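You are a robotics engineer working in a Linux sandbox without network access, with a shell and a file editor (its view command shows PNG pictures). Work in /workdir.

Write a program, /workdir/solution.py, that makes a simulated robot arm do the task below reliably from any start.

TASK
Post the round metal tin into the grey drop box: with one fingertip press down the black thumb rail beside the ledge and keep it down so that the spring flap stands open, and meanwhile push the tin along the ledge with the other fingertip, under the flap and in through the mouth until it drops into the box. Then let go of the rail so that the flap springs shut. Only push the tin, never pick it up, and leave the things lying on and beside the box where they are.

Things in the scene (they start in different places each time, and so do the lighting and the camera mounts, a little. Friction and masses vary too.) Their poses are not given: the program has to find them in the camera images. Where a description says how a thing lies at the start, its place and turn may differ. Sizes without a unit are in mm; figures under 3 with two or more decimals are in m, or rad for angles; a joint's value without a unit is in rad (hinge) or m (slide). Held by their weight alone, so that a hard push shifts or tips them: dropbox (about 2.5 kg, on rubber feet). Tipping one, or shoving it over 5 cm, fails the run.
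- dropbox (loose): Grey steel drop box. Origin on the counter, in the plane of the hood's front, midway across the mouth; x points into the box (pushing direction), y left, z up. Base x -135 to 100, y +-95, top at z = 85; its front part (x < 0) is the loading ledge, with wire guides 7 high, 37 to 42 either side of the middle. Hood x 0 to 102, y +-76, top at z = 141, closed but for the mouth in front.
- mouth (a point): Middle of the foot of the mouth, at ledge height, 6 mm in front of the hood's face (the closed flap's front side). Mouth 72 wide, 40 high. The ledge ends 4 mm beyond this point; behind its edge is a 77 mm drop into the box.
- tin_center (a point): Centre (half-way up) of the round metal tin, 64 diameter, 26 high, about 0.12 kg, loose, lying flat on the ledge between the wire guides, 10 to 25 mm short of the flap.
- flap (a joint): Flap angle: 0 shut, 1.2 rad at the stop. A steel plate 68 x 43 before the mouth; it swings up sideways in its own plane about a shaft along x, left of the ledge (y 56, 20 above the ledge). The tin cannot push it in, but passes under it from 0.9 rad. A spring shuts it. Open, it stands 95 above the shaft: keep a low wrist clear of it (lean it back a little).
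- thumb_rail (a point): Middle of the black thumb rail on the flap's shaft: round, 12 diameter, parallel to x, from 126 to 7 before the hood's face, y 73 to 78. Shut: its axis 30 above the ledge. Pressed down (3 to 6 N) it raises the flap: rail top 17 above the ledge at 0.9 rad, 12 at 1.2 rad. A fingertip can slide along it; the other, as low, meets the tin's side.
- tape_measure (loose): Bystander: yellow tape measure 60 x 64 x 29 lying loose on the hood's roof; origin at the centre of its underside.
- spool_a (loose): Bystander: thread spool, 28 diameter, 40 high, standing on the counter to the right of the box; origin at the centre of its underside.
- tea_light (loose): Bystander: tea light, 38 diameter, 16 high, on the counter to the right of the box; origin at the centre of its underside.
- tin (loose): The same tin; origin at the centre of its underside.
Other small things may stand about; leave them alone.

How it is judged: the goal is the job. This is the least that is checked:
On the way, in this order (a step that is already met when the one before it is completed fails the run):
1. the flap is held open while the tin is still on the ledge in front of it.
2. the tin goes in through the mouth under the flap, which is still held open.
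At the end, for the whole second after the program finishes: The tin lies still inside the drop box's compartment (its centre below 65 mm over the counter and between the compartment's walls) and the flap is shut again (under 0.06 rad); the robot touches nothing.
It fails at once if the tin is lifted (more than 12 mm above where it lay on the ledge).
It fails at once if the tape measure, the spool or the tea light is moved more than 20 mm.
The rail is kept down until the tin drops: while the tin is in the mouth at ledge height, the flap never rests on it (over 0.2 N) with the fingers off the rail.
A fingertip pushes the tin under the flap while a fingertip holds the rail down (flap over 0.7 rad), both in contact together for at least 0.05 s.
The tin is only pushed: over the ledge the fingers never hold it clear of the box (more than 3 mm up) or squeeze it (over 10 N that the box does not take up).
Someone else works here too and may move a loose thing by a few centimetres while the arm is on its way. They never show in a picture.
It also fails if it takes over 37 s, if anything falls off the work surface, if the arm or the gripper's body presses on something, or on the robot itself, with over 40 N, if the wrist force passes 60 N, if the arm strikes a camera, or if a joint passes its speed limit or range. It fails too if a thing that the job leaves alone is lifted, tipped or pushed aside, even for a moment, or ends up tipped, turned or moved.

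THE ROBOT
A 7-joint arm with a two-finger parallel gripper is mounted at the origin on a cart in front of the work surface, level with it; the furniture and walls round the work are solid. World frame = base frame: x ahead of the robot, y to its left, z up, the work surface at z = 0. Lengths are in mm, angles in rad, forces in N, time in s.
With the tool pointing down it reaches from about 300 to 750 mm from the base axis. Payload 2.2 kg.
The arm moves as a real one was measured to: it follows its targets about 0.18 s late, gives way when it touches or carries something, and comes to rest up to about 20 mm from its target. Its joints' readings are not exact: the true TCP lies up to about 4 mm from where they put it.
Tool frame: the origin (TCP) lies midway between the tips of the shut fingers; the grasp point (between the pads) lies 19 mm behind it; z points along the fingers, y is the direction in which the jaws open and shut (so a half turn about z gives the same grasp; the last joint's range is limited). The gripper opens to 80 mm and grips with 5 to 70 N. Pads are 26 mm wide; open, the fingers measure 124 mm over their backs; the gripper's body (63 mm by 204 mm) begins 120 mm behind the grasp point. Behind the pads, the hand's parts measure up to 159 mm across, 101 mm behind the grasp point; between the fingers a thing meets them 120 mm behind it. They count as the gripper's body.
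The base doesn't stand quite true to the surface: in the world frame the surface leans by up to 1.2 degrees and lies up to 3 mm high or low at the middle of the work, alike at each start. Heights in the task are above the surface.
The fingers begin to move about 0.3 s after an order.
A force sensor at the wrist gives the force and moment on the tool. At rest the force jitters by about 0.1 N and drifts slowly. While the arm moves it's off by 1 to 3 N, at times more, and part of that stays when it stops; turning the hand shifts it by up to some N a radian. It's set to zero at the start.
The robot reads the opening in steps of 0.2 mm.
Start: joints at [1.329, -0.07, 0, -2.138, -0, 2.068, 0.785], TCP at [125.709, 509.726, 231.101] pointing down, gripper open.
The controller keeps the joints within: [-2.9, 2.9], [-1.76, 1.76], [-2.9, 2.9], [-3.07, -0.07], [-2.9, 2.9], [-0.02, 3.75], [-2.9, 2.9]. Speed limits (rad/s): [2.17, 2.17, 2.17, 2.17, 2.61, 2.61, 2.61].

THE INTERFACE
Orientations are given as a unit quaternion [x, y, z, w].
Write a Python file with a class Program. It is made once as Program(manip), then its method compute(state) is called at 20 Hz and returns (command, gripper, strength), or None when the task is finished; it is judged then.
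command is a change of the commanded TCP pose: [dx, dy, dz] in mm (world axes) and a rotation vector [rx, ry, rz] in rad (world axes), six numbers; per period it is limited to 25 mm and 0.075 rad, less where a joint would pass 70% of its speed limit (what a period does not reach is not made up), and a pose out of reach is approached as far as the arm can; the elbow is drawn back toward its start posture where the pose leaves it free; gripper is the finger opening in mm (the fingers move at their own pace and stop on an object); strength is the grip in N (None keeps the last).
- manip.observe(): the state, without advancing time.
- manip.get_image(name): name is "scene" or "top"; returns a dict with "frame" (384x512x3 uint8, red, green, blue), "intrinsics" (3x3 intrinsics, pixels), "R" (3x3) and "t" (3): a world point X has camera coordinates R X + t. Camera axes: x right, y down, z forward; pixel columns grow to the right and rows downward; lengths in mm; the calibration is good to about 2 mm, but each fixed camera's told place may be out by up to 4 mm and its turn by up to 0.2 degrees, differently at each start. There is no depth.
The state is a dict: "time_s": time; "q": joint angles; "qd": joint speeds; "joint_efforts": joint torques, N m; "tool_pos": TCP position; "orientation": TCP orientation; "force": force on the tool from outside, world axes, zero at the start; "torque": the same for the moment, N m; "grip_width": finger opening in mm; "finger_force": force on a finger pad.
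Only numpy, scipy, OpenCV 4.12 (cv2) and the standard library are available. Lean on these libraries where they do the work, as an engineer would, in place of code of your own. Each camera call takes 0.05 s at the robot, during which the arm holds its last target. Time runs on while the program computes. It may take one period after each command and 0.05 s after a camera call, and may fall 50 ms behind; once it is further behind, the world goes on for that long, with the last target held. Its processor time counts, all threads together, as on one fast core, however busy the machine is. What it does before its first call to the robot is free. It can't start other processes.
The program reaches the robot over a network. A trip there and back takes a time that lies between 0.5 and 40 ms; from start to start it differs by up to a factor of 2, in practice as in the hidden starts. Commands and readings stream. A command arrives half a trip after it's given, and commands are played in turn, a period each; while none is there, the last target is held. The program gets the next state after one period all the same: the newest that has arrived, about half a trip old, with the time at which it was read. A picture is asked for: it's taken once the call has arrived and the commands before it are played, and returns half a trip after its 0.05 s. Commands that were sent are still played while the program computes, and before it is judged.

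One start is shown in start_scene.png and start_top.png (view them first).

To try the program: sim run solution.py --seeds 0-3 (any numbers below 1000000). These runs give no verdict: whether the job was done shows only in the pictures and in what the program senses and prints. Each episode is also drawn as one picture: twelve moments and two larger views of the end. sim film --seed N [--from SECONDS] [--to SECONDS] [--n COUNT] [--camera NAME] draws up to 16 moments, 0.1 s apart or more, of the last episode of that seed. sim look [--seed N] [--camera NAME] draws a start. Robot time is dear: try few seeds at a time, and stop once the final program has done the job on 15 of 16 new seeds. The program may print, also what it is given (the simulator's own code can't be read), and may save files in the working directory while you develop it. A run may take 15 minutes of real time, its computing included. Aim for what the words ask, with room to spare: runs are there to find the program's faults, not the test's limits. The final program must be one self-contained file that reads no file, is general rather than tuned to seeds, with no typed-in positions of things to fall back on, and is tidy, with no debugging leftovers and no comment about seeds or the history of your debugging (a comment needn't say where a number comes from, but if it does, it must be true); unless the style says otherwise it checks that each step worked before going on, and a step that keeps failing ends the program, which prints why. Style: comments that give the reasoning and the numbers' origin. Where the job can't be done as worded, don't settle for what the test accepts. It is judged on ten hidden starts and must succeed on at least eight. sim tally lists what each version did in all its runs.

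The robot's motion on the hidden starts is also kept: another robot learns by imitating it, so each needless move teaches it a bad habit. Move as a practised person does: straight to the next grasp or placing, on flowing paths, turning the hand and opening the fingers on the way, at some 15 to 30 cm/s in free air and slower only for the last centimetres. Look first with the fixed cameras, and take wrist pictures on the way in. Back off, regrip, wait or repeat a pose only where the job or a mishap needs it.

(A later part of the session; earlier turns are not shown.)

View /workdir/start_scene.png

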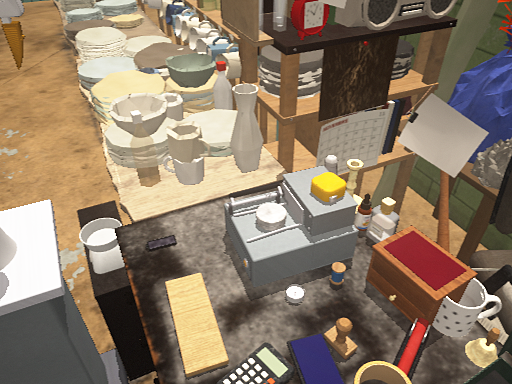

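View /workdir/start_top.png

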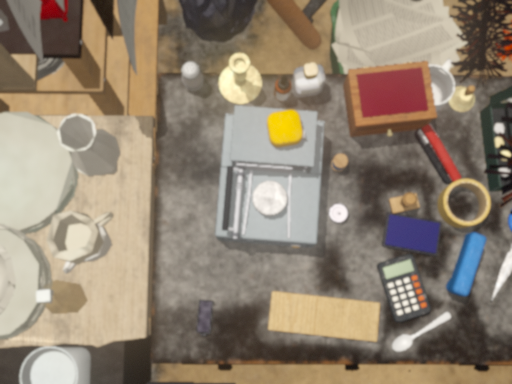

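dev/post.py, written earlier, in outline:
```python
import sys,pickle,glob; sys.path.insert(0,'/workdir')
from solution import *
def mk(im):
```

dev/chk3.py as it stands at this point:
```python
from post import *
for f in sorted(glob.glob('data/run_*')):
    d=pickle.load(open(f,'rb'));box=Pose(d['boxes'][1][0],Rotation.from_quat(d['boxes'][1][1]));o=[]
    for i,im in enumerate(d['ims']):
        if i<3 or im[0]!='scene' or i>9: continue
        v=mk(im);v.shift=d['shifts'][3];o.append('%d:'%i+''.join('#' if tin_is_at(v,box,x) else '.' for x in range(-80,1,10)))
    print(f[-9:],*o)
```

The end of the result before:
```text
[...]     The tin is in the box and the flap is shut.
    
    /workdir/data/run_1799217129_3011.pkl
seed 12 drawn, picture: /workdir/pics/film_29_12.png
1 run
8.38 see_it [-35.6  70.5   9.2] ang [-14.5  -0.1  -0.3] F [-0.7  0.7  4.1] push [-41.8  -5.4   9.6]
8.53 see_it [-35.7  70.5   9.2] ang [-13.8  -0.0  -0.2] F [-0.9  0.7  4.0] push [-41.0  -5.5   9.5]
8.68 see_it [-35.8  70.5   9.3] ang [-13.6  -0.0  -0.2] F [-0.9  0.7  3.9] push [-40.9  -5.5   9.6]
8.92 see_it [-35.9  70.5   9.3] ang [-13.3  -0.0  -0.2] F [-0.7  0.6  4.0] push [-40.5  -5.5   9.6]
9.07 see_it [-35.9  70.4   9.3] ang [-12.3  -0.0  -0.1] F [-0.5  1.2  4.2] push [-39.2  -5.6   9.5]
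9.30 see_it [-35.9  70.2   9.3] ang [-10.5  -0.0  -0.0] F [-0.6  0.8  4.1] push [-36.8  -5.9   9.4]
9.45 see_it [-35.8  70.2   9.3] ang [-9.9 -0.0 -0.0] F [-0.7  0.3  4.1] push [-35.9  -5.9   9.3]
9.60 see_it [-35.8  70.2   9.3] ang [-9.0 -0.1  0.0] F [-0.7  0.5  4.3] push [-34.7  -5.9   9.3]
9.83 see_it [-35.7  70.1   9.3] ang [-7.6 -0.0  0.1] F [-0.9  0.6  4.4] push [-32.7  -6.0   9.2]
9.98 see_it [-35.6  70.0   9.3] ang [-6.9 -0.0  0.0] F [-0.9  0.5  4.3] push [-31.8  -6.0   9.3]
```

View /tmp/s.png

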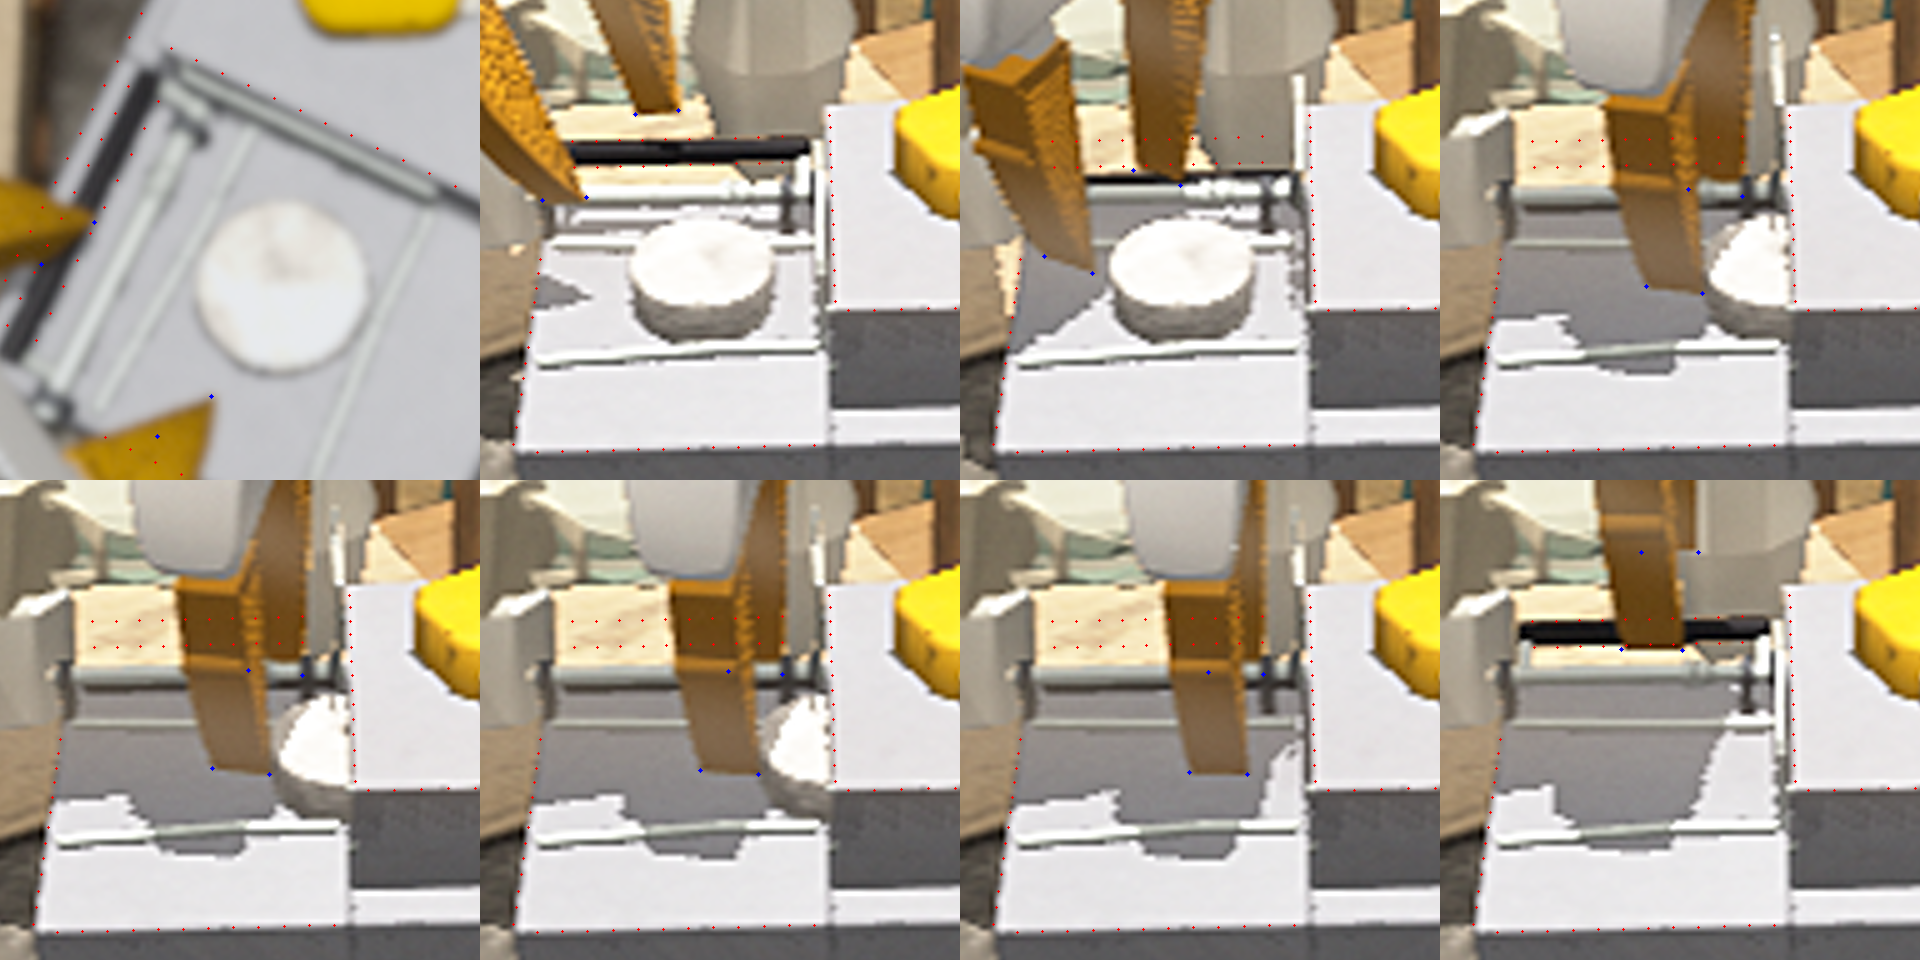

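```bash
cd /workdir && cat > dev/dif.py <<'E'
from post import *
o=[]
for f in sorted(glob.glob('data/run_*')):
    d=pickle.load(open(f,'rb'));a=d['ims'][1][1].astype(int);b=d['ims'][-1][1].astype(int)
    m=(np.abs(a-b).max(2)>40);im=(b*.6).astype(np.uint8);im[m]=[255,0,255];im=im[100:340,120:420,::-1].copy();cv2.putText(im,f[-8:-4],(0,20),0,.6,(255,255,255),2);o.append(im)
while len(o)%5:o.append(o[0]*0)
cv2.imwrite('/tmp/d.png',np.vstack([np.hstack(o[i:i+5]) for i in range(0,len(o),5)]))
E
python3 dev/dif.py
```

View /tmp/d.png

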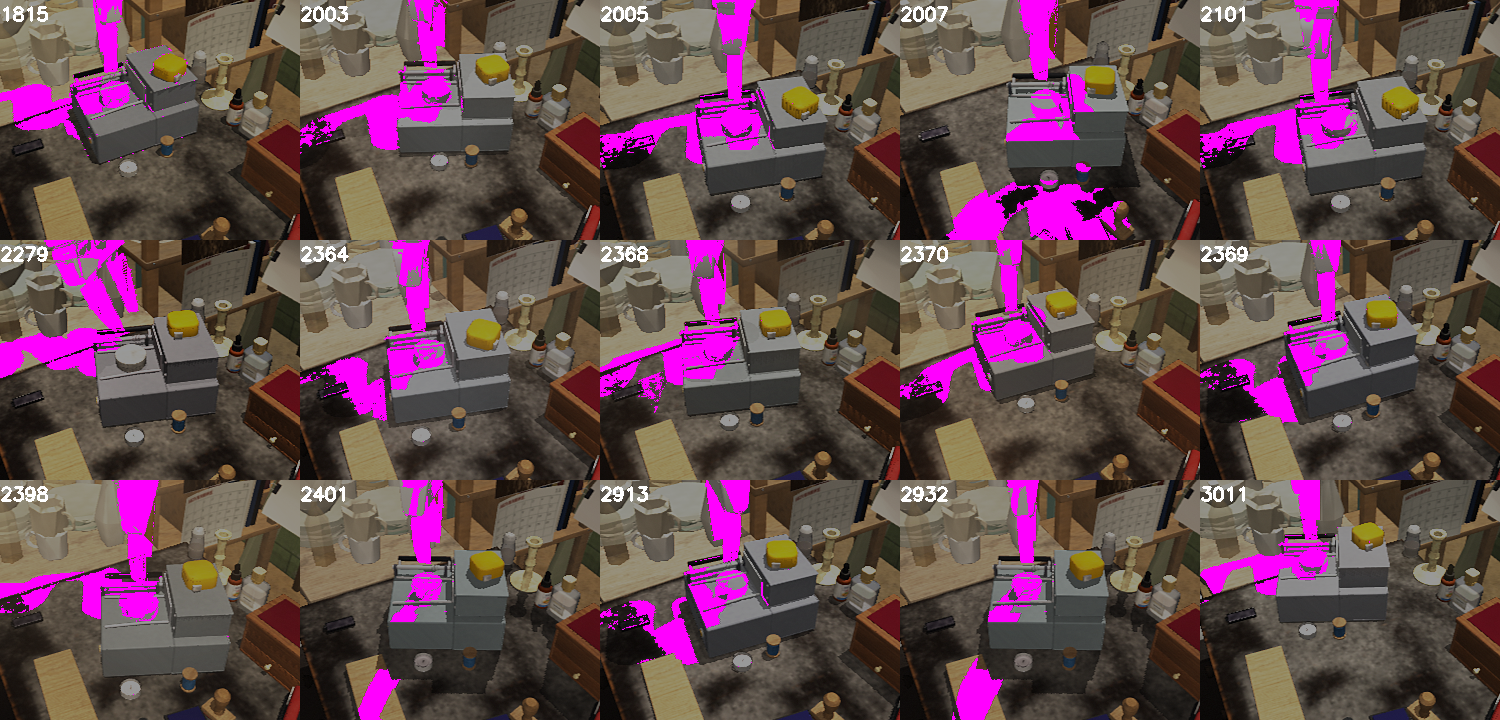

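```bash
cd /workdir && sed -n 1,108p solution.py; echo ......; sed -n '/^RAIL_TIP = /,$p' solution.py; awk 'length>101{print FILENAME":"NR": "length}' solution.py; python3 -m pyflakes solution.py 2>&1 | head
```

```text
"""Post the tin into the drop box.

The left fingertip presses the thumb rail down, slides along it and finally pivots on it, while
the right one, a gripper's opening away and just as low, pushes the tin in under the open flap.

Three things shape the program:
* The fingers end in chisel edges about 1 mm thick, which would slip off the round rail if they
  lay along it. So the hand is yawed, and the edge lies level and askew across the rail.
* The cameras and the joint readings each err by more than the rail is wide across its top. So
  the hand arrives leaning back, where both cameras see the fingertips, and the box is measured
  again relative to them. That look also catches anything that was moved in the meantime.
* The arm is soft and its joints rub. So every target is led by what a model of the arm says it
  will give way, and a slow integrator takes out the rest.
"""
from collections import deque, namedtuple

import cv2
import numpy as np
from scipy.interpolate import CubicSpline
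from scipy.optimize import least_squares
from scipy.spatial.transform import Rotation

cv2.setNumThreads(1)

DT = 0.05

# The box, in its own frame (mm), from the task's description.
LEDGE_Z = 85.0
LEDGE_END_X = -2.0
FLAP_X = -6.0
ROOF_Z = 141.0
TIN_RADIUS = 32.0
TIN_TOP_Z = LEDGE_Z + 26.0
RAIL_RADIUS = 6.0
RAIL_X = (-126.0, -7.0)
# The rail's stated heights fit an arm of 22 about the shaft. That puts its axis at
# y = 75.6 when shut, 78 on the way down and 72.5 at the stop.
RAIL_SHUT = np.array([0.0, 75.6, LEDGE_Z + 30.0])
RAIL_TOP_SHUT = LEDGE_Z + 36.0
RAIL_TOP_PASS = LEDGE_Z + 17.0      # the tin passes under the flap from here on
RAIL_TOP_STOP = LEDGE_Z + 12.0

# Edges of the box that each camera sees: two ends and a step toward the brighter side
# (faces that look up are better lit than the box's walls and lighter than the counter).
LEDGE_FRONT = ((-135, -90, LEDGE_Z), (-135, 35, LEDGE_Z), (1, 0, 0))
LEDGE_RIGHT = ((-130, -95, LEDGE_Z), (-5, -95, LEDGE_Z), (0, 1, 0))
BASE_LEFT = ((-130, 95, LEDGE_Z), (95, 95, LEDGE_Z), (0, -1, 0))
ROOF_FRONT = ((0, -70, ROOF_Z), (0, 70, ROOF_Z), (1, 0, 0))
ROOF_BACK = ((102, -70, ROOF_Z), (102, 70, ROOF_Z), (-1, 0, 0))
ROOF_RIGHT = ((5, -76, ROOF_Z), (97, -76, ROOF_Z), (0, 1, 0))
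BOX_EDGES = {"top": (LEDGE_FRONT, LEDGE_RIGHT, BASE_LEFT, ROOF_FRONT, ROOF_BACK),
             "scene": (LEDGE_FRONT, LEDGE_RIGHT, ROOF_FRONT, ROOF_RIGHT)}

# A finger is a wedge that ends in a chisel edge as wide as the pad. Its thickness at
# several distances from that edge was measured in a close picture from the scene camera.
PAD_HALF_WIDTH = 13.0
FINGER_PROFILE = ((0.0, 1.0), (16.0, 10.5), (36.0, 20.8), (56.0, 28.3))

# The arm's links (a, d, twist; m and rad, modified Denavit-Hartenberg) are those of a Franka
# Panda, which reproduce the reported TCP pose. The other figures (SI units) were fitted to
# recorded moves.
LINKS = ((0, 0.333, 0), (0, 0, -np.pi / 2), (0, 0.316, np.pi / 2), (0.0825, 0, np.pi / 2),
         (-0.0825, 0.384, -np.pi / 2), (0, 0, np.pi / 2), (0.088, 0, np.pi / 2))
FLANGE_LENGTH, TCP_LENGTH = 0.107, 0.3123
TO_MM = np.array([1000.0] * 3 + [1.0] * 3)
JOINT_STIFFNESS = np.array([47.0, 29.0, 90.0, 22.0, 38.0, 26.0, 8.0])
JOINT_DAMPING = np.array([6.1, 6.7, 5.8, 4.4, 3.5, 2.2, 0.6])
JOINT_FRICTION = np.array([0.6, 0.85, 0.8, 0.8, 0.8, 0.75, 0.43])
JOINT_BIAS = np.array([-0.4, 1.5, 0.55, -0.55, -0.25, -0.05, -0.1])     # steady torque errors
FLANGE_STIFFNESS = np.array([380.0] * 3 + [16.5] * 3)
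FLANGE_DAMPING = np.array([36.0] * 3 + [2.2] * 3)
# Per period, the controller draws the elbow back by this share, which keeps some joints turning.
ELBOW_PULL = 0.033 * np.array([0, 1, 1, 1, 1, 1, 0])
EVEN_LAG = 0.13     # s: all joints are made to lag alike, so the tip stays on its path
REVERSAL = 0.004    # rad of travel over which the friction lead builds up
TRIM_RATE = 2.0     # 1/s: well damped with the quarter second that the arm takes to answer

OPENING = 75.0      # puts the right fingertip on the tin's middle when the left is on the rail
GRIP = 70.0         # holds that opening stiffly; nothing is ever between the fingers
LOOK_LEAN = 0.38    # enough for the top camera to see the fingertips past the wrist
LOOK_Z = ROOF_Z + 8     # the tips stay above the hood, wherever the box may have been moved to
# The yaw spreads the 26 mm edge over 13 mm across the rail, which a sliding finger needs. It also
# puts that finger ahead, and pictures show a crank on the rail from x = -16. So the finger stops
# with its front 5 mm short of the crank, and the hand pushes the rest by turning about it. The
# edge then ends up along the rail, but friction keeps a finger that is not sliding in place.
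PRESS_YAW = -0.52
PIVOT_X = -16.0 - 5 - PAD_HALF_WIDTH
PIVOT_BLEND = 7.0               # the slide slows down over this last stretch
# Trials put the middle of the pressed rail's top at y = 70 to 73. Going down, the rail rolls under
# the finger and carries it outward by some 5 mm, then a little back. The press starts inboard and
# follows that, as the arm is too soft to resist.
PRESS_Y, ROLLED_Y, SLIDE_Y = 69.5, 73.5, 71.7
TIN_GAP = 9.0                   # the right finger comes down this far behind the tin
# Aims the tin's centre 9 mm past the ledge's end, as the arm may stop about 4 mm short.
END_X = LEDGE_END_X + 9 - TIN_RADIUS
PRESS_Z = RAIL_TOP_STOP - 3     # aims through the stop, yet clear of the ledge if the rail is missed
RAIL_FORCE = 4.0                # measured on the rail just above its stop
HOLD_FORCE = 8.0                # the rail needs up to 6 N; much more would drag the box along
JAM_FORCE = 5.0                 # the tin itself slides with under 1 N

SWING_SPEED, PRESS_SPEED, PUSH_SPEED = 280.0, 24.0, 50.0
# Half-way, the swing about the base is drawn in by 60 mm and lifted by 65. That carries the tips
# at about 250 mm past the crockery on the next table, which stands up to 190 mm high there.
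SWING_BOW = np.array([-60.0, 0.0, 65.0])
ATTEMPTS = 3

Pose = namedtuple("Pose", "pos rot")

......
RAIL_TIP = np.array([0.0, -OPENING / 2, 0.0])           # middle of the left edge, tool frame
PUSH_TIP = np.array([PAD_HALF_WIDTH, OPENING / 2, 0.0])  # front corner of the right edge


def working_pose(box, push_x, rail_y, z, yaw, lean=0.0):
    """The hand's pose from the pushing tip's x, the rail tip's y and their height (box frame)."""
    rot = Rotation.from_euler("ZYX", [yaw, -lean, np.pi])
    tcp = [push_x - rot.apply(PUSH_TIP)[0], rail_y - rot.apply(RAIL_TIP)[1], z]
    return Pose(place(box, tcp), box.rot * rot)


def slide_or_pivot(push_x):
    """The yaw that goes with the pushing tip's x, and the share of the rail's drag to expect."""
    span, slant = np.hypot(PAD_HALF_WIDTH, OPENING), np.arctan2(PAD_HALF_WIDTH, OPENING)
    rail_x = push_x - span * np.sin(PRESS_YAW + slant)      # if the finger just slid on
    speed = (PIVOT_X + PIVOT_BLEND - rail_x) / (2 * PIVOT_BLEND)    # falls from 1 to 0 in the blend
    if speed < 1:
        rail_x = PIVOT_X - PIVOT_BLEND * max(speed, 0) ** 2
    # The drag does not fall with the speed, so it is let go only once the finger stands still.
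    return np.arcsin((push_x - rail_x) / span) - slant, np.clip(1.15 + speed, 0, 1)


def track_y(z):
    """Where across the rail the left fingertip belongs when it is at height z."""
    return np.interp(z, [PRESS_Z, LEDGE_Z + 22, RAIL_TOP_SHUT], [SLIDE_Y, ROLLED_Y, PRESS_Y])


class Program:
    def __init__(self, manip):
        self.manip = manip
        self.steps = self.run()
        self.state = self.hand = self.servo = None
        self.box = None
        self.start_x = None     # where the pushing tip comes down, behind the tin
        self.pushed = False
        self.force_zero = np.zeros(3)
        self.force = np.zeros(3)    # smoothed, in the box frame
        self.scene_shift = np.zeros(2)

    def compute(self, state):
        self.state, self.hand = state, hand_pose(state)
        return next(self.steps, None)

    def run(self):
        self.servo = Servo(self.hand, self.state["q"])
        try:
            self.find_box()
        except Failure as failure:
            print("Stopped:", failure)
            return
        yield from self.swing_in()
        for attempt in range(1, ATTEMPTS + 1):
            try:
                yield from self.settle()
                self.measure_at_hand()
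                yield from self.line_up()
                yield from self.press()
                self.check_open()
                yield from self.push()
                yield from self.see_it_drop()
                yield from self.let_go()
                self.check_posted()
                print("The tin is in the box and the flap is shut.")
                return
            except Failure as failure:
                print(f"Attempt {attempt} failed: {failure}")
            yield from self.back_off()
        print(f"Stopped: {ATTEMPTS} attempts failed.")

    # Looking

    def look(self, name):
        before = self.manip.observe()
        shot = self.manip.get_image(name)
        self.state = self.manip.observe()
        self.hand = hand_pose(self.state)
        return View(name, shot, before, self.state)

    def locate(self, views, rough, shift_errors):
        box, share = fit_box(views, rough, shift_errors)
        if share < 0.5:
            raise Failure("the box's outline was not found")
        self.box = box
        tin, share = find_tin(views[0], box)
        if share > 0.55:
            self.start_x = tin[0] - TIN_RADIUS - TIN_GAP
        elif not self.pushed:   # a tin left half-way in is hidden, but the old start is behind it
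            raise Failure("the tin was not seen on the ledge")

    def find_box(self):
        """Search the top camera's field for the box, turned any way that the arm could serve."""
        top, scene = self.look("top"), self.look("scene")
        centre = top.eye - top.axis * top.eye[2] / top.axis[2]
        rough = search_box(top, centre, 320, np.radians(np.arange(-64, 65, 4)))
        self.locate([top, scene], rough, [2.0, 1.5])    # the cameras' stated errors, in pixels

    def measure_at_hand(self):
        """Measure box and tin again, with both cameras set true by the fingertips."""
        views = [self.look("top"), self.look("scene")]
        self.servo.catch_up()
        for view in views:
            view.shift, share = fingertip_shift(view)
            if share < 0.25:
                raise Failure(f"the {view.name} camera does not see the fingertips")
        yaw = self.box.rot.as_euler("ZYX")[0]
        rough = search_box(views[0], self.box.pos, 90, yaw + np.radians(np.arange(-21, 22, 3)))
        self.locate(views, rough, [0.1, 0.1])
        self.scene_shift = views[1].shift

    def scene(self):
        view = self.look("scene")
        view.shift = self.scene_shift
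        return view

    def check_open(self):
        """A finger that rubs past the side of the rail feels much like one that presses it."""
        if rail_is_up(self.scene(), self.box) > 0.8:
            raise Failure("the fingertip missed the rail")

    def check_posted(self):
        """With the flap shut and the ledge bare, the tin can only be in the box."""
        view = self.scene()
        if rail_is_up(view, self.box) < 0.6:
            raise Failure("the flap has not shut")
        if any(tin_is_at(view, self.box, x) for x in range(-80, 1, 10)):
            raise Failure("the tin is still on the ledge")

    # Moving

    def tip(self, point):
        return within(self.box, place(self.hand, point))

    def look_pose(self):
        return working_pose(self.box, self.start_x, PRESS_Y, LOOK_Z, PRESS_YAW, LOOK_LEAN)

    def step(self, goal, trim=0.0):
        """One period in free air; `trim` is the share of the error that the integrator gets."""
        error = trim * self.servo.error(self.hand)
        return self.servo.command(goal, self.state["q"], error, np.zeros(6)), OPENING, GRIP

    def step_on_rail(self, goal, preload=RAIL_FORCE, sliding=0.0):
        """One period of bearing on the rail; `sliding` is the share of its drag to expect."""
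        felt = self.box.rot.inv().apply(self.state["force"] - self.force_zero)
        self.force += 0.5 * (felt - self.force)
        drag, _, bearing = self.force
        error = self.servo.error(self.hand)
        # While friction holds the finger, a sideways correction only winds the arm up like a spring.
        error[:2] *= sliding
        # Ease off on the stop, but by too little to matter to the flap if the reading is wrong.
        # The arm gives about 2 mm per N here, so a force error is worth about that in height.
        ease_off = np.clip(1.3 * (bearing - RAIL_FORCE), 0, 3.5)
        error[2] = max(0.6 * (error[2] + ease_off), 1.5 * (bearing - HOLD_FORCE))
        # Lean into the forces felt, though only by half, or they would feed on themselves.
        load = self.box.rot.apply([sliding * min(drag / 2 - 1.5, 0), 0,
                                   preload + np.clip(bearing - preload, 0, 3) / 2])
        moment = np.cross(self.hand.rot.apply(RAIL_TIP) / 1000, load)
        return self.servo.command(goal, self.state["q"], error, np.r_[load, moment]), OPENING, GRIP

    def glide(self, end, duration):
        start = self.servo.goal
        for share in ease(duration, duration / 2):
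            yield self.step(moved(start, share * difference(end, start)))

    def swing_in(self):
        """One sweep about the base, turning the hand on the way, to just above the ledge."""
        start, end = self.servo.goal, self.look_pose()
        first, last = (np.array([np.hypot(x, y), np.arctan2(y, x), z])
                       for x, y, z in (start.pos, end.pos))
        u = np.linspace(0, 1, 60)[:, None]
        radius, bearing, z = (first + u * (last - first) + 4 * u * (1 - u) * SWING_BOW).T
        path = np.c_[radius * np.cos(bearing), radius * np.sin(bearing), z]
        length = np.r_[0, np.cumsum(np.linalg.norm(np.diff(path, axis=0), axis=1))]
        curve = CubicSpline(length / length[-1], path)
        ramp = 0.8
        for share in ease(length[-1] / SWING_SPEED + ramp, ramp):
            yield self.step(Pose(curve(share), moved(start, share * difference(end, start)).rot))

    def settle(self):
        """Let the hand slow to 20 mm/s, at which pictures and joint readings agree to 0.5 mm."""
        for _ in range(20):
            tcp = jacobians(self.state["q"])[1]
            if np.linalg.norm(tcp[:3] @ self.state["qd"]) < 0.02:
                return
            yield self.step(self.servo.goal)

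    def line_up(self):
        """Stand the hand upright while sinking to just above the rail."""
        start = self.servo.goal
        end = working_pose(self.box, self.start_x, PRESS_Y, RAIL_TOP_SHUT + 5, PRESS_YAW)
        forces = deque(maxlen=5)
        for share in ease(1.3, 0.5):
            forces.append(self.state["force"])
            yield self.step(moved(start, share * difference(end, start)), trim=0.6)
        for _ in range(40):
            forces.append(self.state["force"])
            miss = self.tip(RAIL_TIP) - within(self.box, place(end, RAIL_TIP))
            if abs(miss[0]) < 4 and abs(miss[1]) < 1.5 and miss[2] < 6:
                self.force_zero, self.force = np.mean(forces, axis=0), np.zeros(3)
                return
            yield self.step(end, trim=1.0)
        raise Failure("the fingertip would not line up over the rail")

    def press(self):
        """Press the rail down until the flap is open wider than the tin needs."""
        z = within(self.box, self.servo.goal.pos)[2]
        for _ in range(70):
            z = max(z - PRESS_SPEED * DT, PRESS_Z)
            yield self.step_on_rail(working_pose(self.box, self.start_x, track_y(z), z, PRESS_YAW),
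                                    preload=np.clip(RAIL_TOP_SHUT - z, 0, RAIL_FORCE))
            if self.tip(RAIL_TIP)[2] < RAIL_TOP_PASS - 1.5:
                return
        raise Failure("the rail would not go down")

    def push(self):
        """Slide along the rail, then pivot on it, until the tin is over the ledge's end."""
        z = within(self.box, self.servo.goal.pos)[2]
        unloaded, ramp, self.pushed = 0, 0.35, True
        for period, share in enumerate(ease((END_X - self.start_x) / PUSH_SPEED + ramp, ramp)):
            # The rail pushes back with about 3 N or more. Once the tin is under the flap, though,
            # lifting off on a doubtful reading would do more harm than pushing on.
            unloaded = unloaded + 1 if np.linalg.norm(self.force) < 1.3 else 0
            if unloaded > 3 and self.tip(PUSH_TIP)[0] + 2 * TIN_RADIUS < FLAP_X:
                raise Failure("the fingertip slipped off the rail")
            # The rail's friction coefficient was measured at about 1; anything well beyond is a jam.
            if -self.force[0] > 1.3 * np.linalg.norm(self.force[1:]) + JAM_FORCE:
                raise Failure("the tin jammed")
            x = self.start_x + share * (END_X - self.start_x)
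            z = max(z - PRESS_SPEED * DT, PRESS_Z)
            yaw, sliding = slide_or_pivot(x)
            yield self.step_on_rail(working_pose(self.box, x, track_y(z), z, yaw),
                                    sliding=sliding * min((period + 1) / 4, 1))

    def see_it_drop(self):
        """Keep the rail down until the mouth is seen empty, turning on by 4 mm while it is not."""
        x = END_X
        for creep in (0.0, 0.5, 0.5, 0.5):
            for _ in range(8):      # the tin takes about 0.4 s to tip and fall clear
                x += creep
                yaw, _ = slide_or_pivot(x)
                yield self.step_on_rail(working_pose(self.box, x, SLIDE_Y, PRESS_Z, yaw))
            if not tin_is_at(self.scene(), self.box, 0):
                return
        raise Failure("the tin did not drop")

    def let_go(self):
        """Rise off the rail, drawing back from the flap as it comes down."""
        here = self.servo.goal
        away = self.box.rot.apply([-20.0, 0.0, LOOK_Z + 10 - PRESS_Z])
        yield from self.glide(Pose(here.pos + away, here.rot), 1.0)
        yield from self.settle()

    def back_off(self):
        """After a mishap: straight up from whatever is touched, then back to where we look."""
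        here = self.servo.goal
        rise = LOOK_Z - within(self.box, here.pos)[2]
        if rise > 10:
            yield from self.glide(Pose(here.pos + [0, 0, rise], here.rot), 0.8)
        yield from self.glide(self.look_pose(), 1.2)
```

```bash
cd /workdir && python3 - <<'E'
s=open('solution.py').read()
def rep(a,b):
    global s
    assert s.count(a)==1,a
    s=s.replace(a,b)
rep("* The cameras and the joint readings each err by more than the rail is wide across its top. So\n  the hand","* The cameras and the joint readings may each be 4 mm out, and the rail is only 12 mm wide. So\n  the hand")
rep("# While friction holds the finger, a sideways correction only winds the arm up like a spring.","# While friction holds the finger, a sideways correction would only wind the arm up.")
rep("# The rail's friction coefficient was measured at about 1; anything well beyond is a jam.","# The rail's friction coefficient was measured at about 1; much more drag is a jam.")
rep("which would slip off the round rail if they\n  lay along it. So the hand is yawed, and the edge lies level and askew across the rail.","which would slip off the round rail if they\n  slid lengthwise on it. So the hand is yawed, and the edge lies level and askew across the rail.")
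rep("range(-80, 1, 10)","range(-80, 1, 20)")
open('solution.py','w').write(s)
E
python3 - <<'E'
import sys; sys.path.insert(0,'dev')
from post import *
for f in sorted(glob.glob('data/run_*'))[-3:]:
    d=pickle.load(open(f,'rb'));box=Pose(d['boxes'][1][0],Rotation.from_quat(d['boxes'][1][1]));o=[]
    for im in d['ims'][4:]:
        v=mk(im);v.shift=d['shifts'][3];o.append((round(float(rail_is_up(v,box)),2),bool(tin_is_at(v,box,0))))
    print(o)
E
sim run solution.py --seeds 100-103
```

```text
[(0.32, False), (0.19, False), (1.0, False)]
[(0.29, False), (0.17, False), (1.0, False)]
[(0.3, False), (0.4, True), (0.34, True), (0.32, True), (0.29, False), (1.0, False)]
seed 100: ran (11.87 s, 0.12 s of it while the program computed)
  peaks (forces smoothed over 0.04 s; joint_speed as a share of its limit): {'wrist_N': 5.18, 'joint_speed': 0.3}
  printed:
    The tin is in the box and the flap is shut.
seed 101: ran (12.19 s, 0.13 s of it while the program computed)
  peaks (forces smoothed over 0.04 s; joint_speed as a share of its limit): {'wrist_N': 5.78, 'joint_speed': 0.29}
  printed:
    The tin is in the box and the flap is shut.
seed 102: ran (12.26 s, 0.12 s of it while the program computed)
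  peaks (forces smoothed over 0.04 s; joint_speed as a share of its limit): {'wrist_N': 4.68, 'joint_speed': 0.28}
  printed:
    The tin is in the box and the flap is shut.
seed 103: ran (11.67 s, 0.05 s of it while the program computed)
  peaks (forces smoothed over 0.04 s; joint_speed as a share of its limit): {'wrist_N': 5.03, 'joint_speed': 0.31}
  printed:
    The tin is in the box and the flap is shut.
seed 100 drawn, picture: /workdir/pics/film_33_100.png
seed 101 drawn, picture: /workdir/pics/film_33_101.png
seed 102 drawn, picture: /workdir/pics/film_33_102.png
seed 103 drawn, picture: /workdir/pics/film_33_103.png
4 run
```

```bash
cd /workdir && cat > dev/ends.py <<'E'
import sys,cv2,glob,numpy as np,os
o=[]
for s in sys.argv[1:]:
    f=max(glob.glob('pics/film_*_%s.png'%s),key=os.path.getmtime);im=cv2.imread(f)
    def cell(i): r,c=divmod(i,4);return cv2.resize(im[r*225+50:r*225+185,c*300+85:c*300+235],None,fx=2,fy=2,interpolation=cv2.INTER_CUBIC)
    row=[cell(i) for i in(0,7,8,9)]+[im[675+100:675+370,600+170:600+470]];row=np.hstack(row);cv2.putText(row,s,(5,25),0,.9,(0,255,255),2);o.append(row)
cv2.imwrite('/tmp/e.png',np.vstack(o))
E
python3 dev/ends.py 100 101 102 103
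```

View /tmp/e.png

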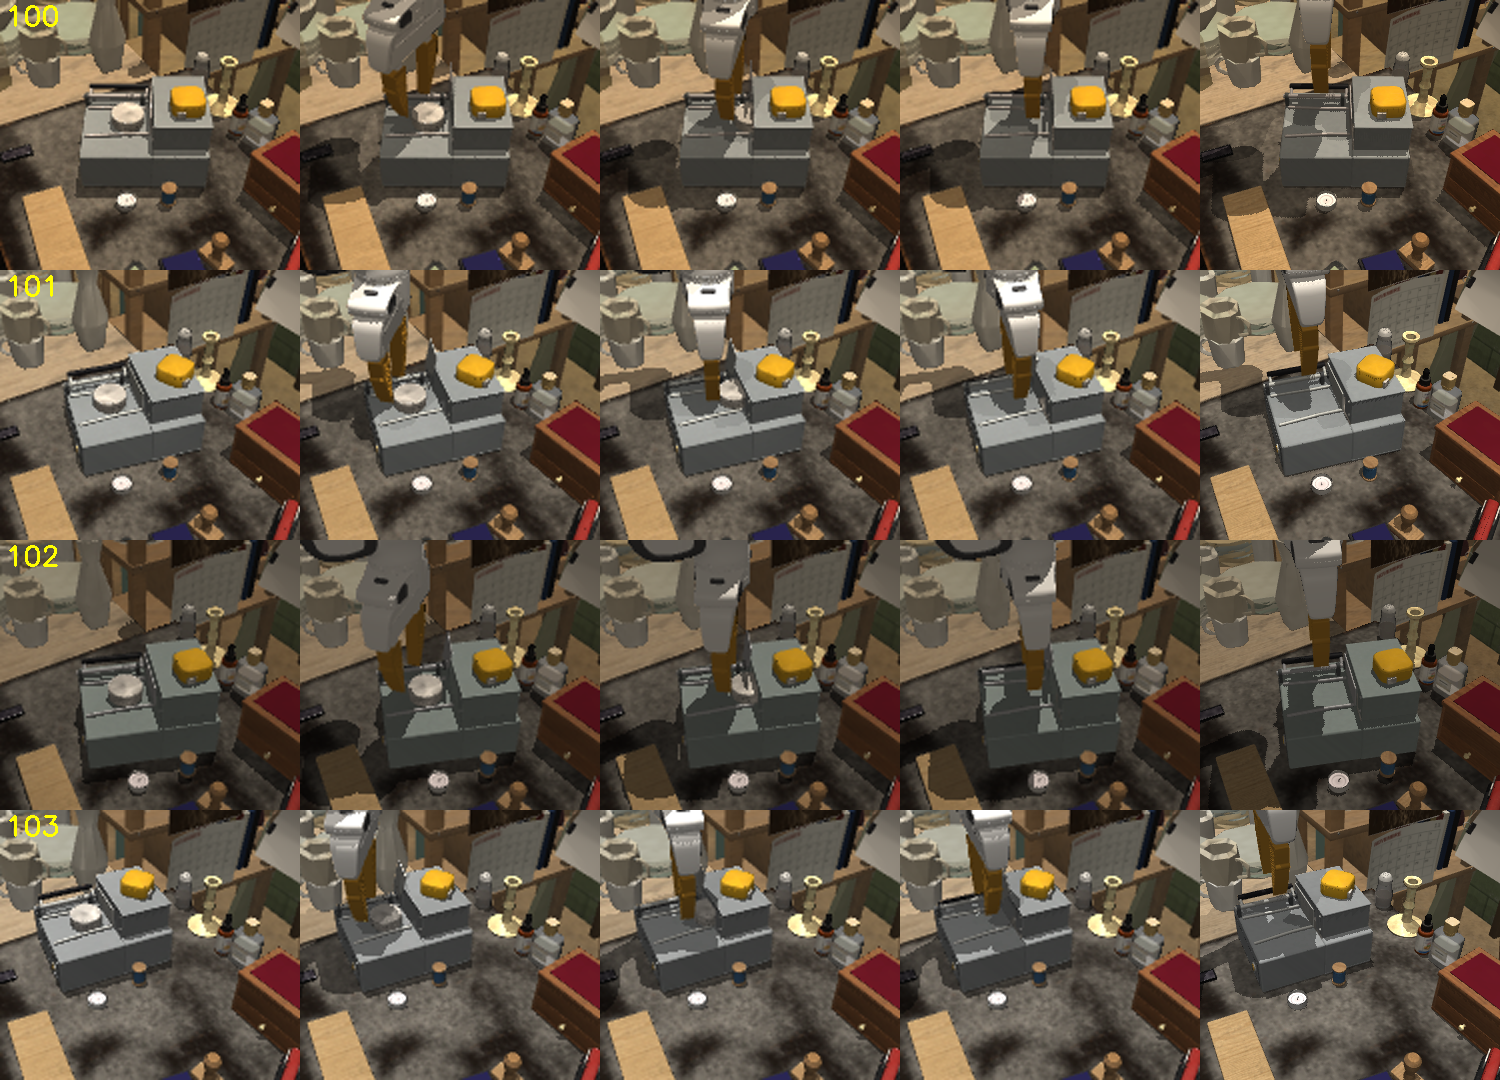

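```bash
cd /workdir && sim run solution.py --seeds 104-109 | grep -v drawn; python3 dev/ends.py 104 105 106 107 108 109
```

View /tmp/e.png

```text
seed 104: ran (11.93 s, 0.05 s of it while the program computed)
  peaks (forces smoothed over 0.04 s; joint_speed as a share of its limit): {'wrist_N': 4.98, 'joint_speed': 0.32}
  printed:
    The tin is in the box and the flap is shut.
seed 105: ran (11.87 s, 0.06 s of it while the program computed)
  peaks (forces smoothed over 0.04 s; joint_speed as a share of its limit): {'wrist_N': 4.78, 'joint_speed': 0.29}
  printed:
    The tin is in the box and the flap is shut.
seed 106: ran (12.02 s, 0.05 s of it while the program computed)
  peaks (forces smoothed over 0.04 s; joint_speed as a share of its limit): {'wrist_N': 4.63, 'joint_speed': 0.25}
  printed:
    The tin is in the box and the flap is shut.
seed 107: ran (11.99 s, 0.13 s of it while the program computed)
  peaks (forces smoothed over 0.04 s; joint_speed as a share of its limit): {'wrist_N': 5.36, 'joint_speed': 0.26}
  printed:
    The tin is in the box and the flap is shut.
seed 108: ran (11.86 s, 0.05 s of it while the program computed)
  peaks (forces smoothed over 0.04 s; joint_speed as a share of its limit): {'wrist_N': 4.98, 'joint_speed': 0.32}
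  printed:
    The tin is in the box and the flap is shut.
seed 109: ran (11.82 s, 0.06 s of it while the program computed)
  peaks (forces smoothed over 0.04 s; joint_speed as a share of its limit): {'wrist_N': 5.15, 'joint_speed': 0.33}
  printed:
    The tin is in the box and the flap is shut.
6 run
```

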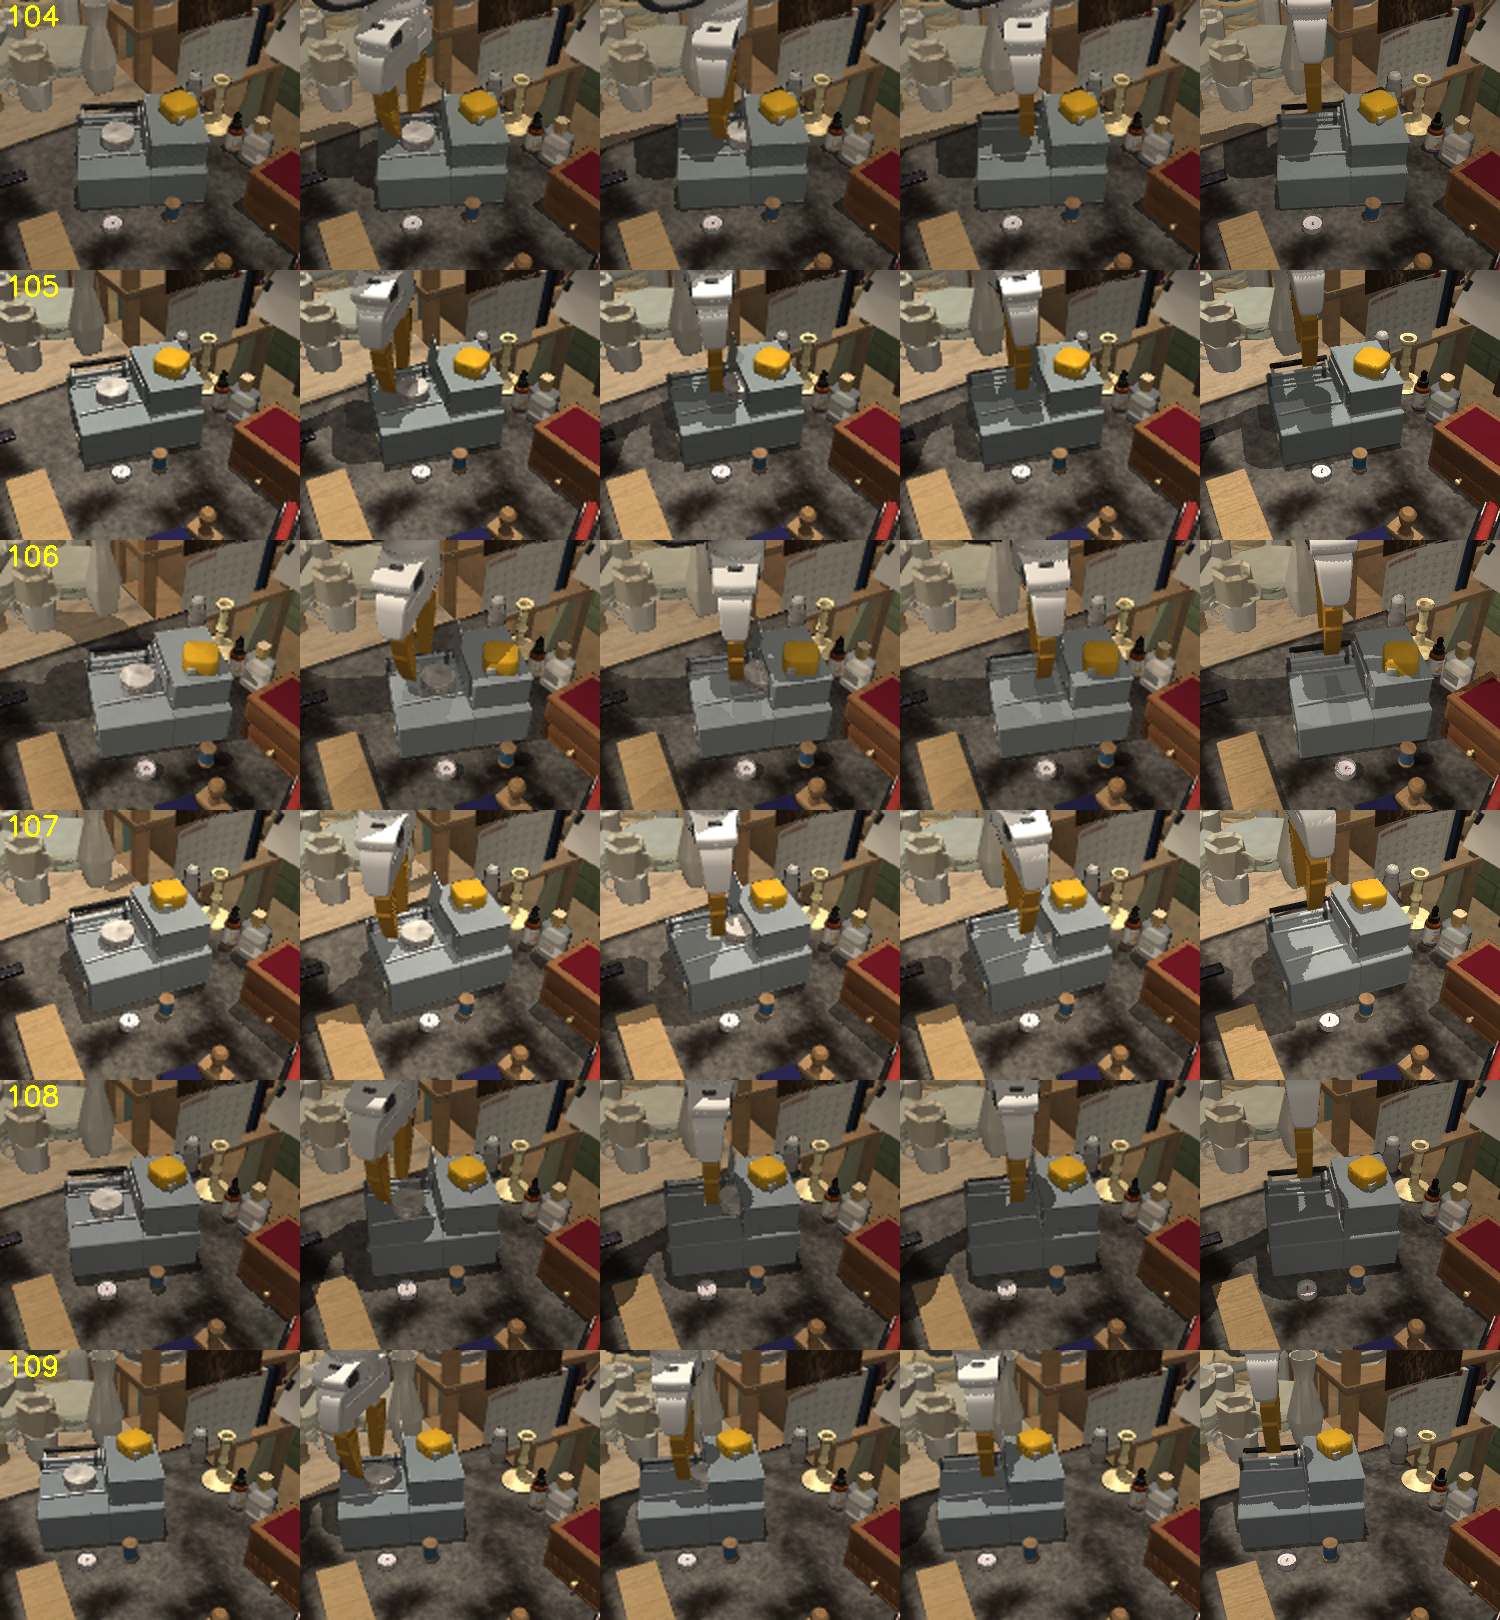

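```bash
cd /workdir && sim run solution.py --seeds 110-115 | grep -v drawn; python3 dev/ends.py 110 111 112 113 114 115; sim tally
```

View /tmp/e.png

```text
seed 110: ran (12.01 s, 0.15 s of it while the program computed)
  peaks (forces smoothed over 0.04 s; joint_speed as a share of its limit): {'wrist_N': 5.25, 'joint_speed': 0.31}
  printed:
    The tin is in the box and the flap is shut.
seed 111: ran (11.88 s, 0.16 s of it while the program computed)
  peaks (forces smoothed over 0.04 s; joint_speed as a share of its limit): {'wrist_N': 4.92, 'joint_speed': 0.28}
  printed:
    The tin is in the box and the flap is shut.
seed 112: ran (12.07 s, 0.06 s of it while the program computed)
  peaks (forces smoothed over 0.04 s; joint_speed as a share of its limit): {'wrist_N': 5.55, 'joint_speed': 0.31}
  printed:
    The tin is in the box and the flap is shut.
seed 113: ran (12.01 s, 0.14 s of it while the program computed)
  peaks (forces smoothed over 0.04 s; joint_speed as a share of its limit): {'wrist_N': 4.96, 'joint_speed': 0.33}
  printed:
    The tin is in the box and the flap is shut.
seed 114: ran (11.59 s, 0.07 s of it while the program computed)
  peaks (forces smoothed over 0.04 s; joint_speed as a share of its limit): {'wrist_N': 5.92, 'joint_speed': 0.3}
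  printed:
    The tin is in the box and the flap is shut.
seed 115: ran (12.32 s, 0.05 s of it while the program computed)
  peaks (forces smoothed over 0.04 s; joint_speed as a share of its limit): {'wrist_N': 4.99, 'joint_speed': 0.28}
  printed:
    The tin is in the box and the flap is shut.
6 run
version 1, dev/grab.py: 12 runs, on seeds 0-11; peak wrist force 0 N, highest fall 0 mm, largest shift of a thing to be left alone 0 mm
version 2, dev/ex1.py: 1 runs, on seeds 0; peak wrist force 2 N, highest fall 0 mm, largest shift of a thing to be left alone 0 mm
version 3, dev/probe.py: 1 runs, on seeds 1; peak wrist force 34 N, highest fall 0 mm, largest shift of a thing to be left alone 113 mm
version 4, dev/logged.py: 1 runs, on seeds 1; peak wrist force 10 N, highest fall 22 mm, largest shift of a thing to be left alone 0 mm
version 5, dev/logged.py: 3 runs, on seeds 2-4; peak wrist force 6 N, highest fall 19 mm, largest shift of a thing to be left alone 0 mm
version 6, dev/exp.py: 1 runs, on seeds 3; peak wrist force 13 N, highest fall 0 mm, largest shift of a thing to be left alone 0 mm
version 7, dev/exp.py: 1 runs, on seeds 5; peak wrist force 1 N, highest fall 0 mm, largest shift of a thing to be left alone 0 mm
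version 8, dev/logged.py: 6 runs, on seeds 6-11; peak wrist force 18 N, highest fall 26 mm, largest shift of a thing to be left alone 0 mm
version 9, dev/logged.py: 2 runs, on seeds 9,11; peak wrist force 6 N, highest fall 26 mm, largest shift of a thing to be left alone 0 mm
version 10, dev/short.py: 1 runs, on seeds 12; peak wrist force 5 N, highest fall 21 mm, largest shift of a thing to be left alone 0 mm
version 11, solution.py as it stands: 16 runs, on seeds 100-115; peak wrist force 6 N, highest fall 26 mm, largest shift of a thing to be left alone 0 mm
```

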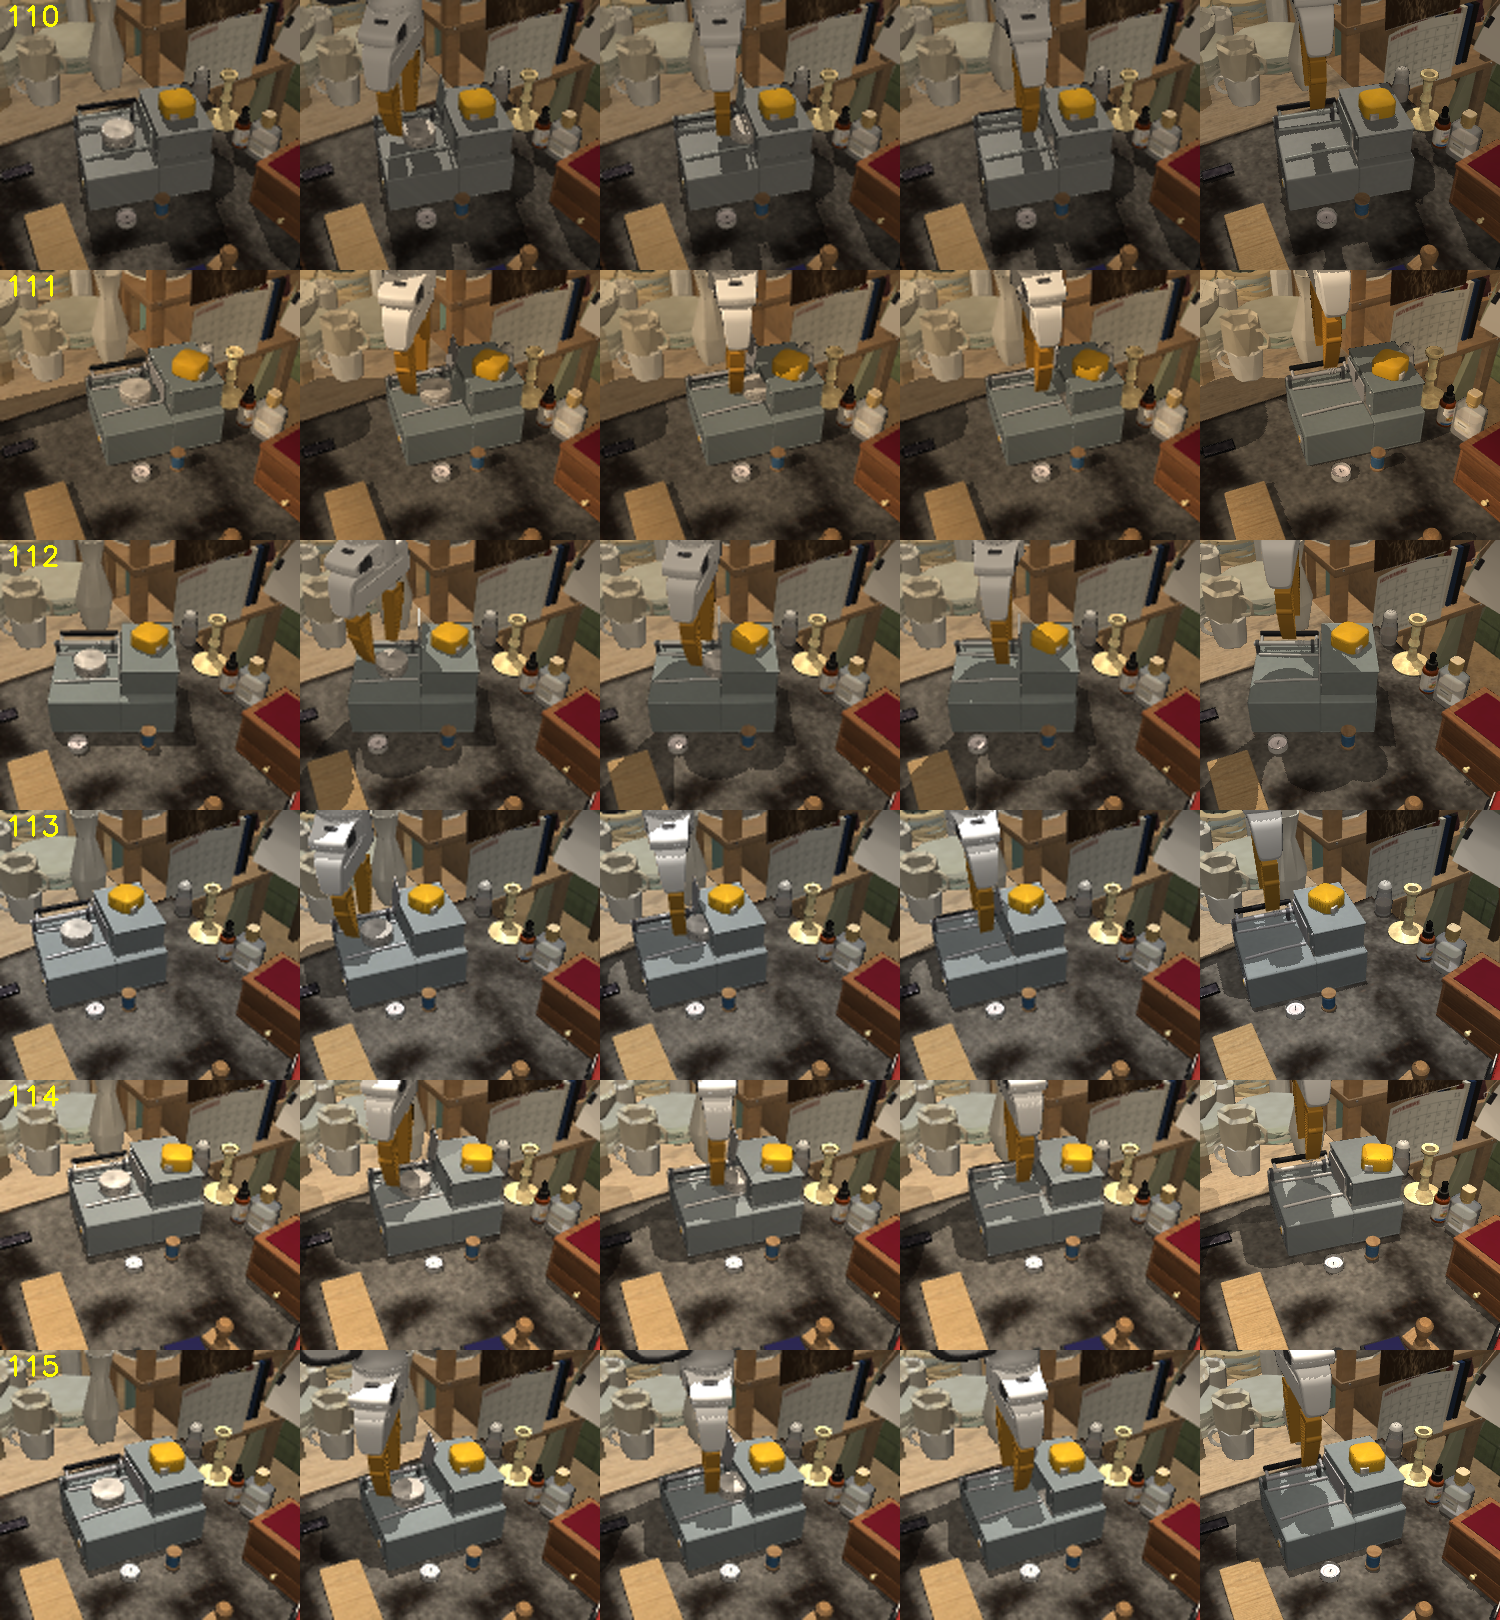

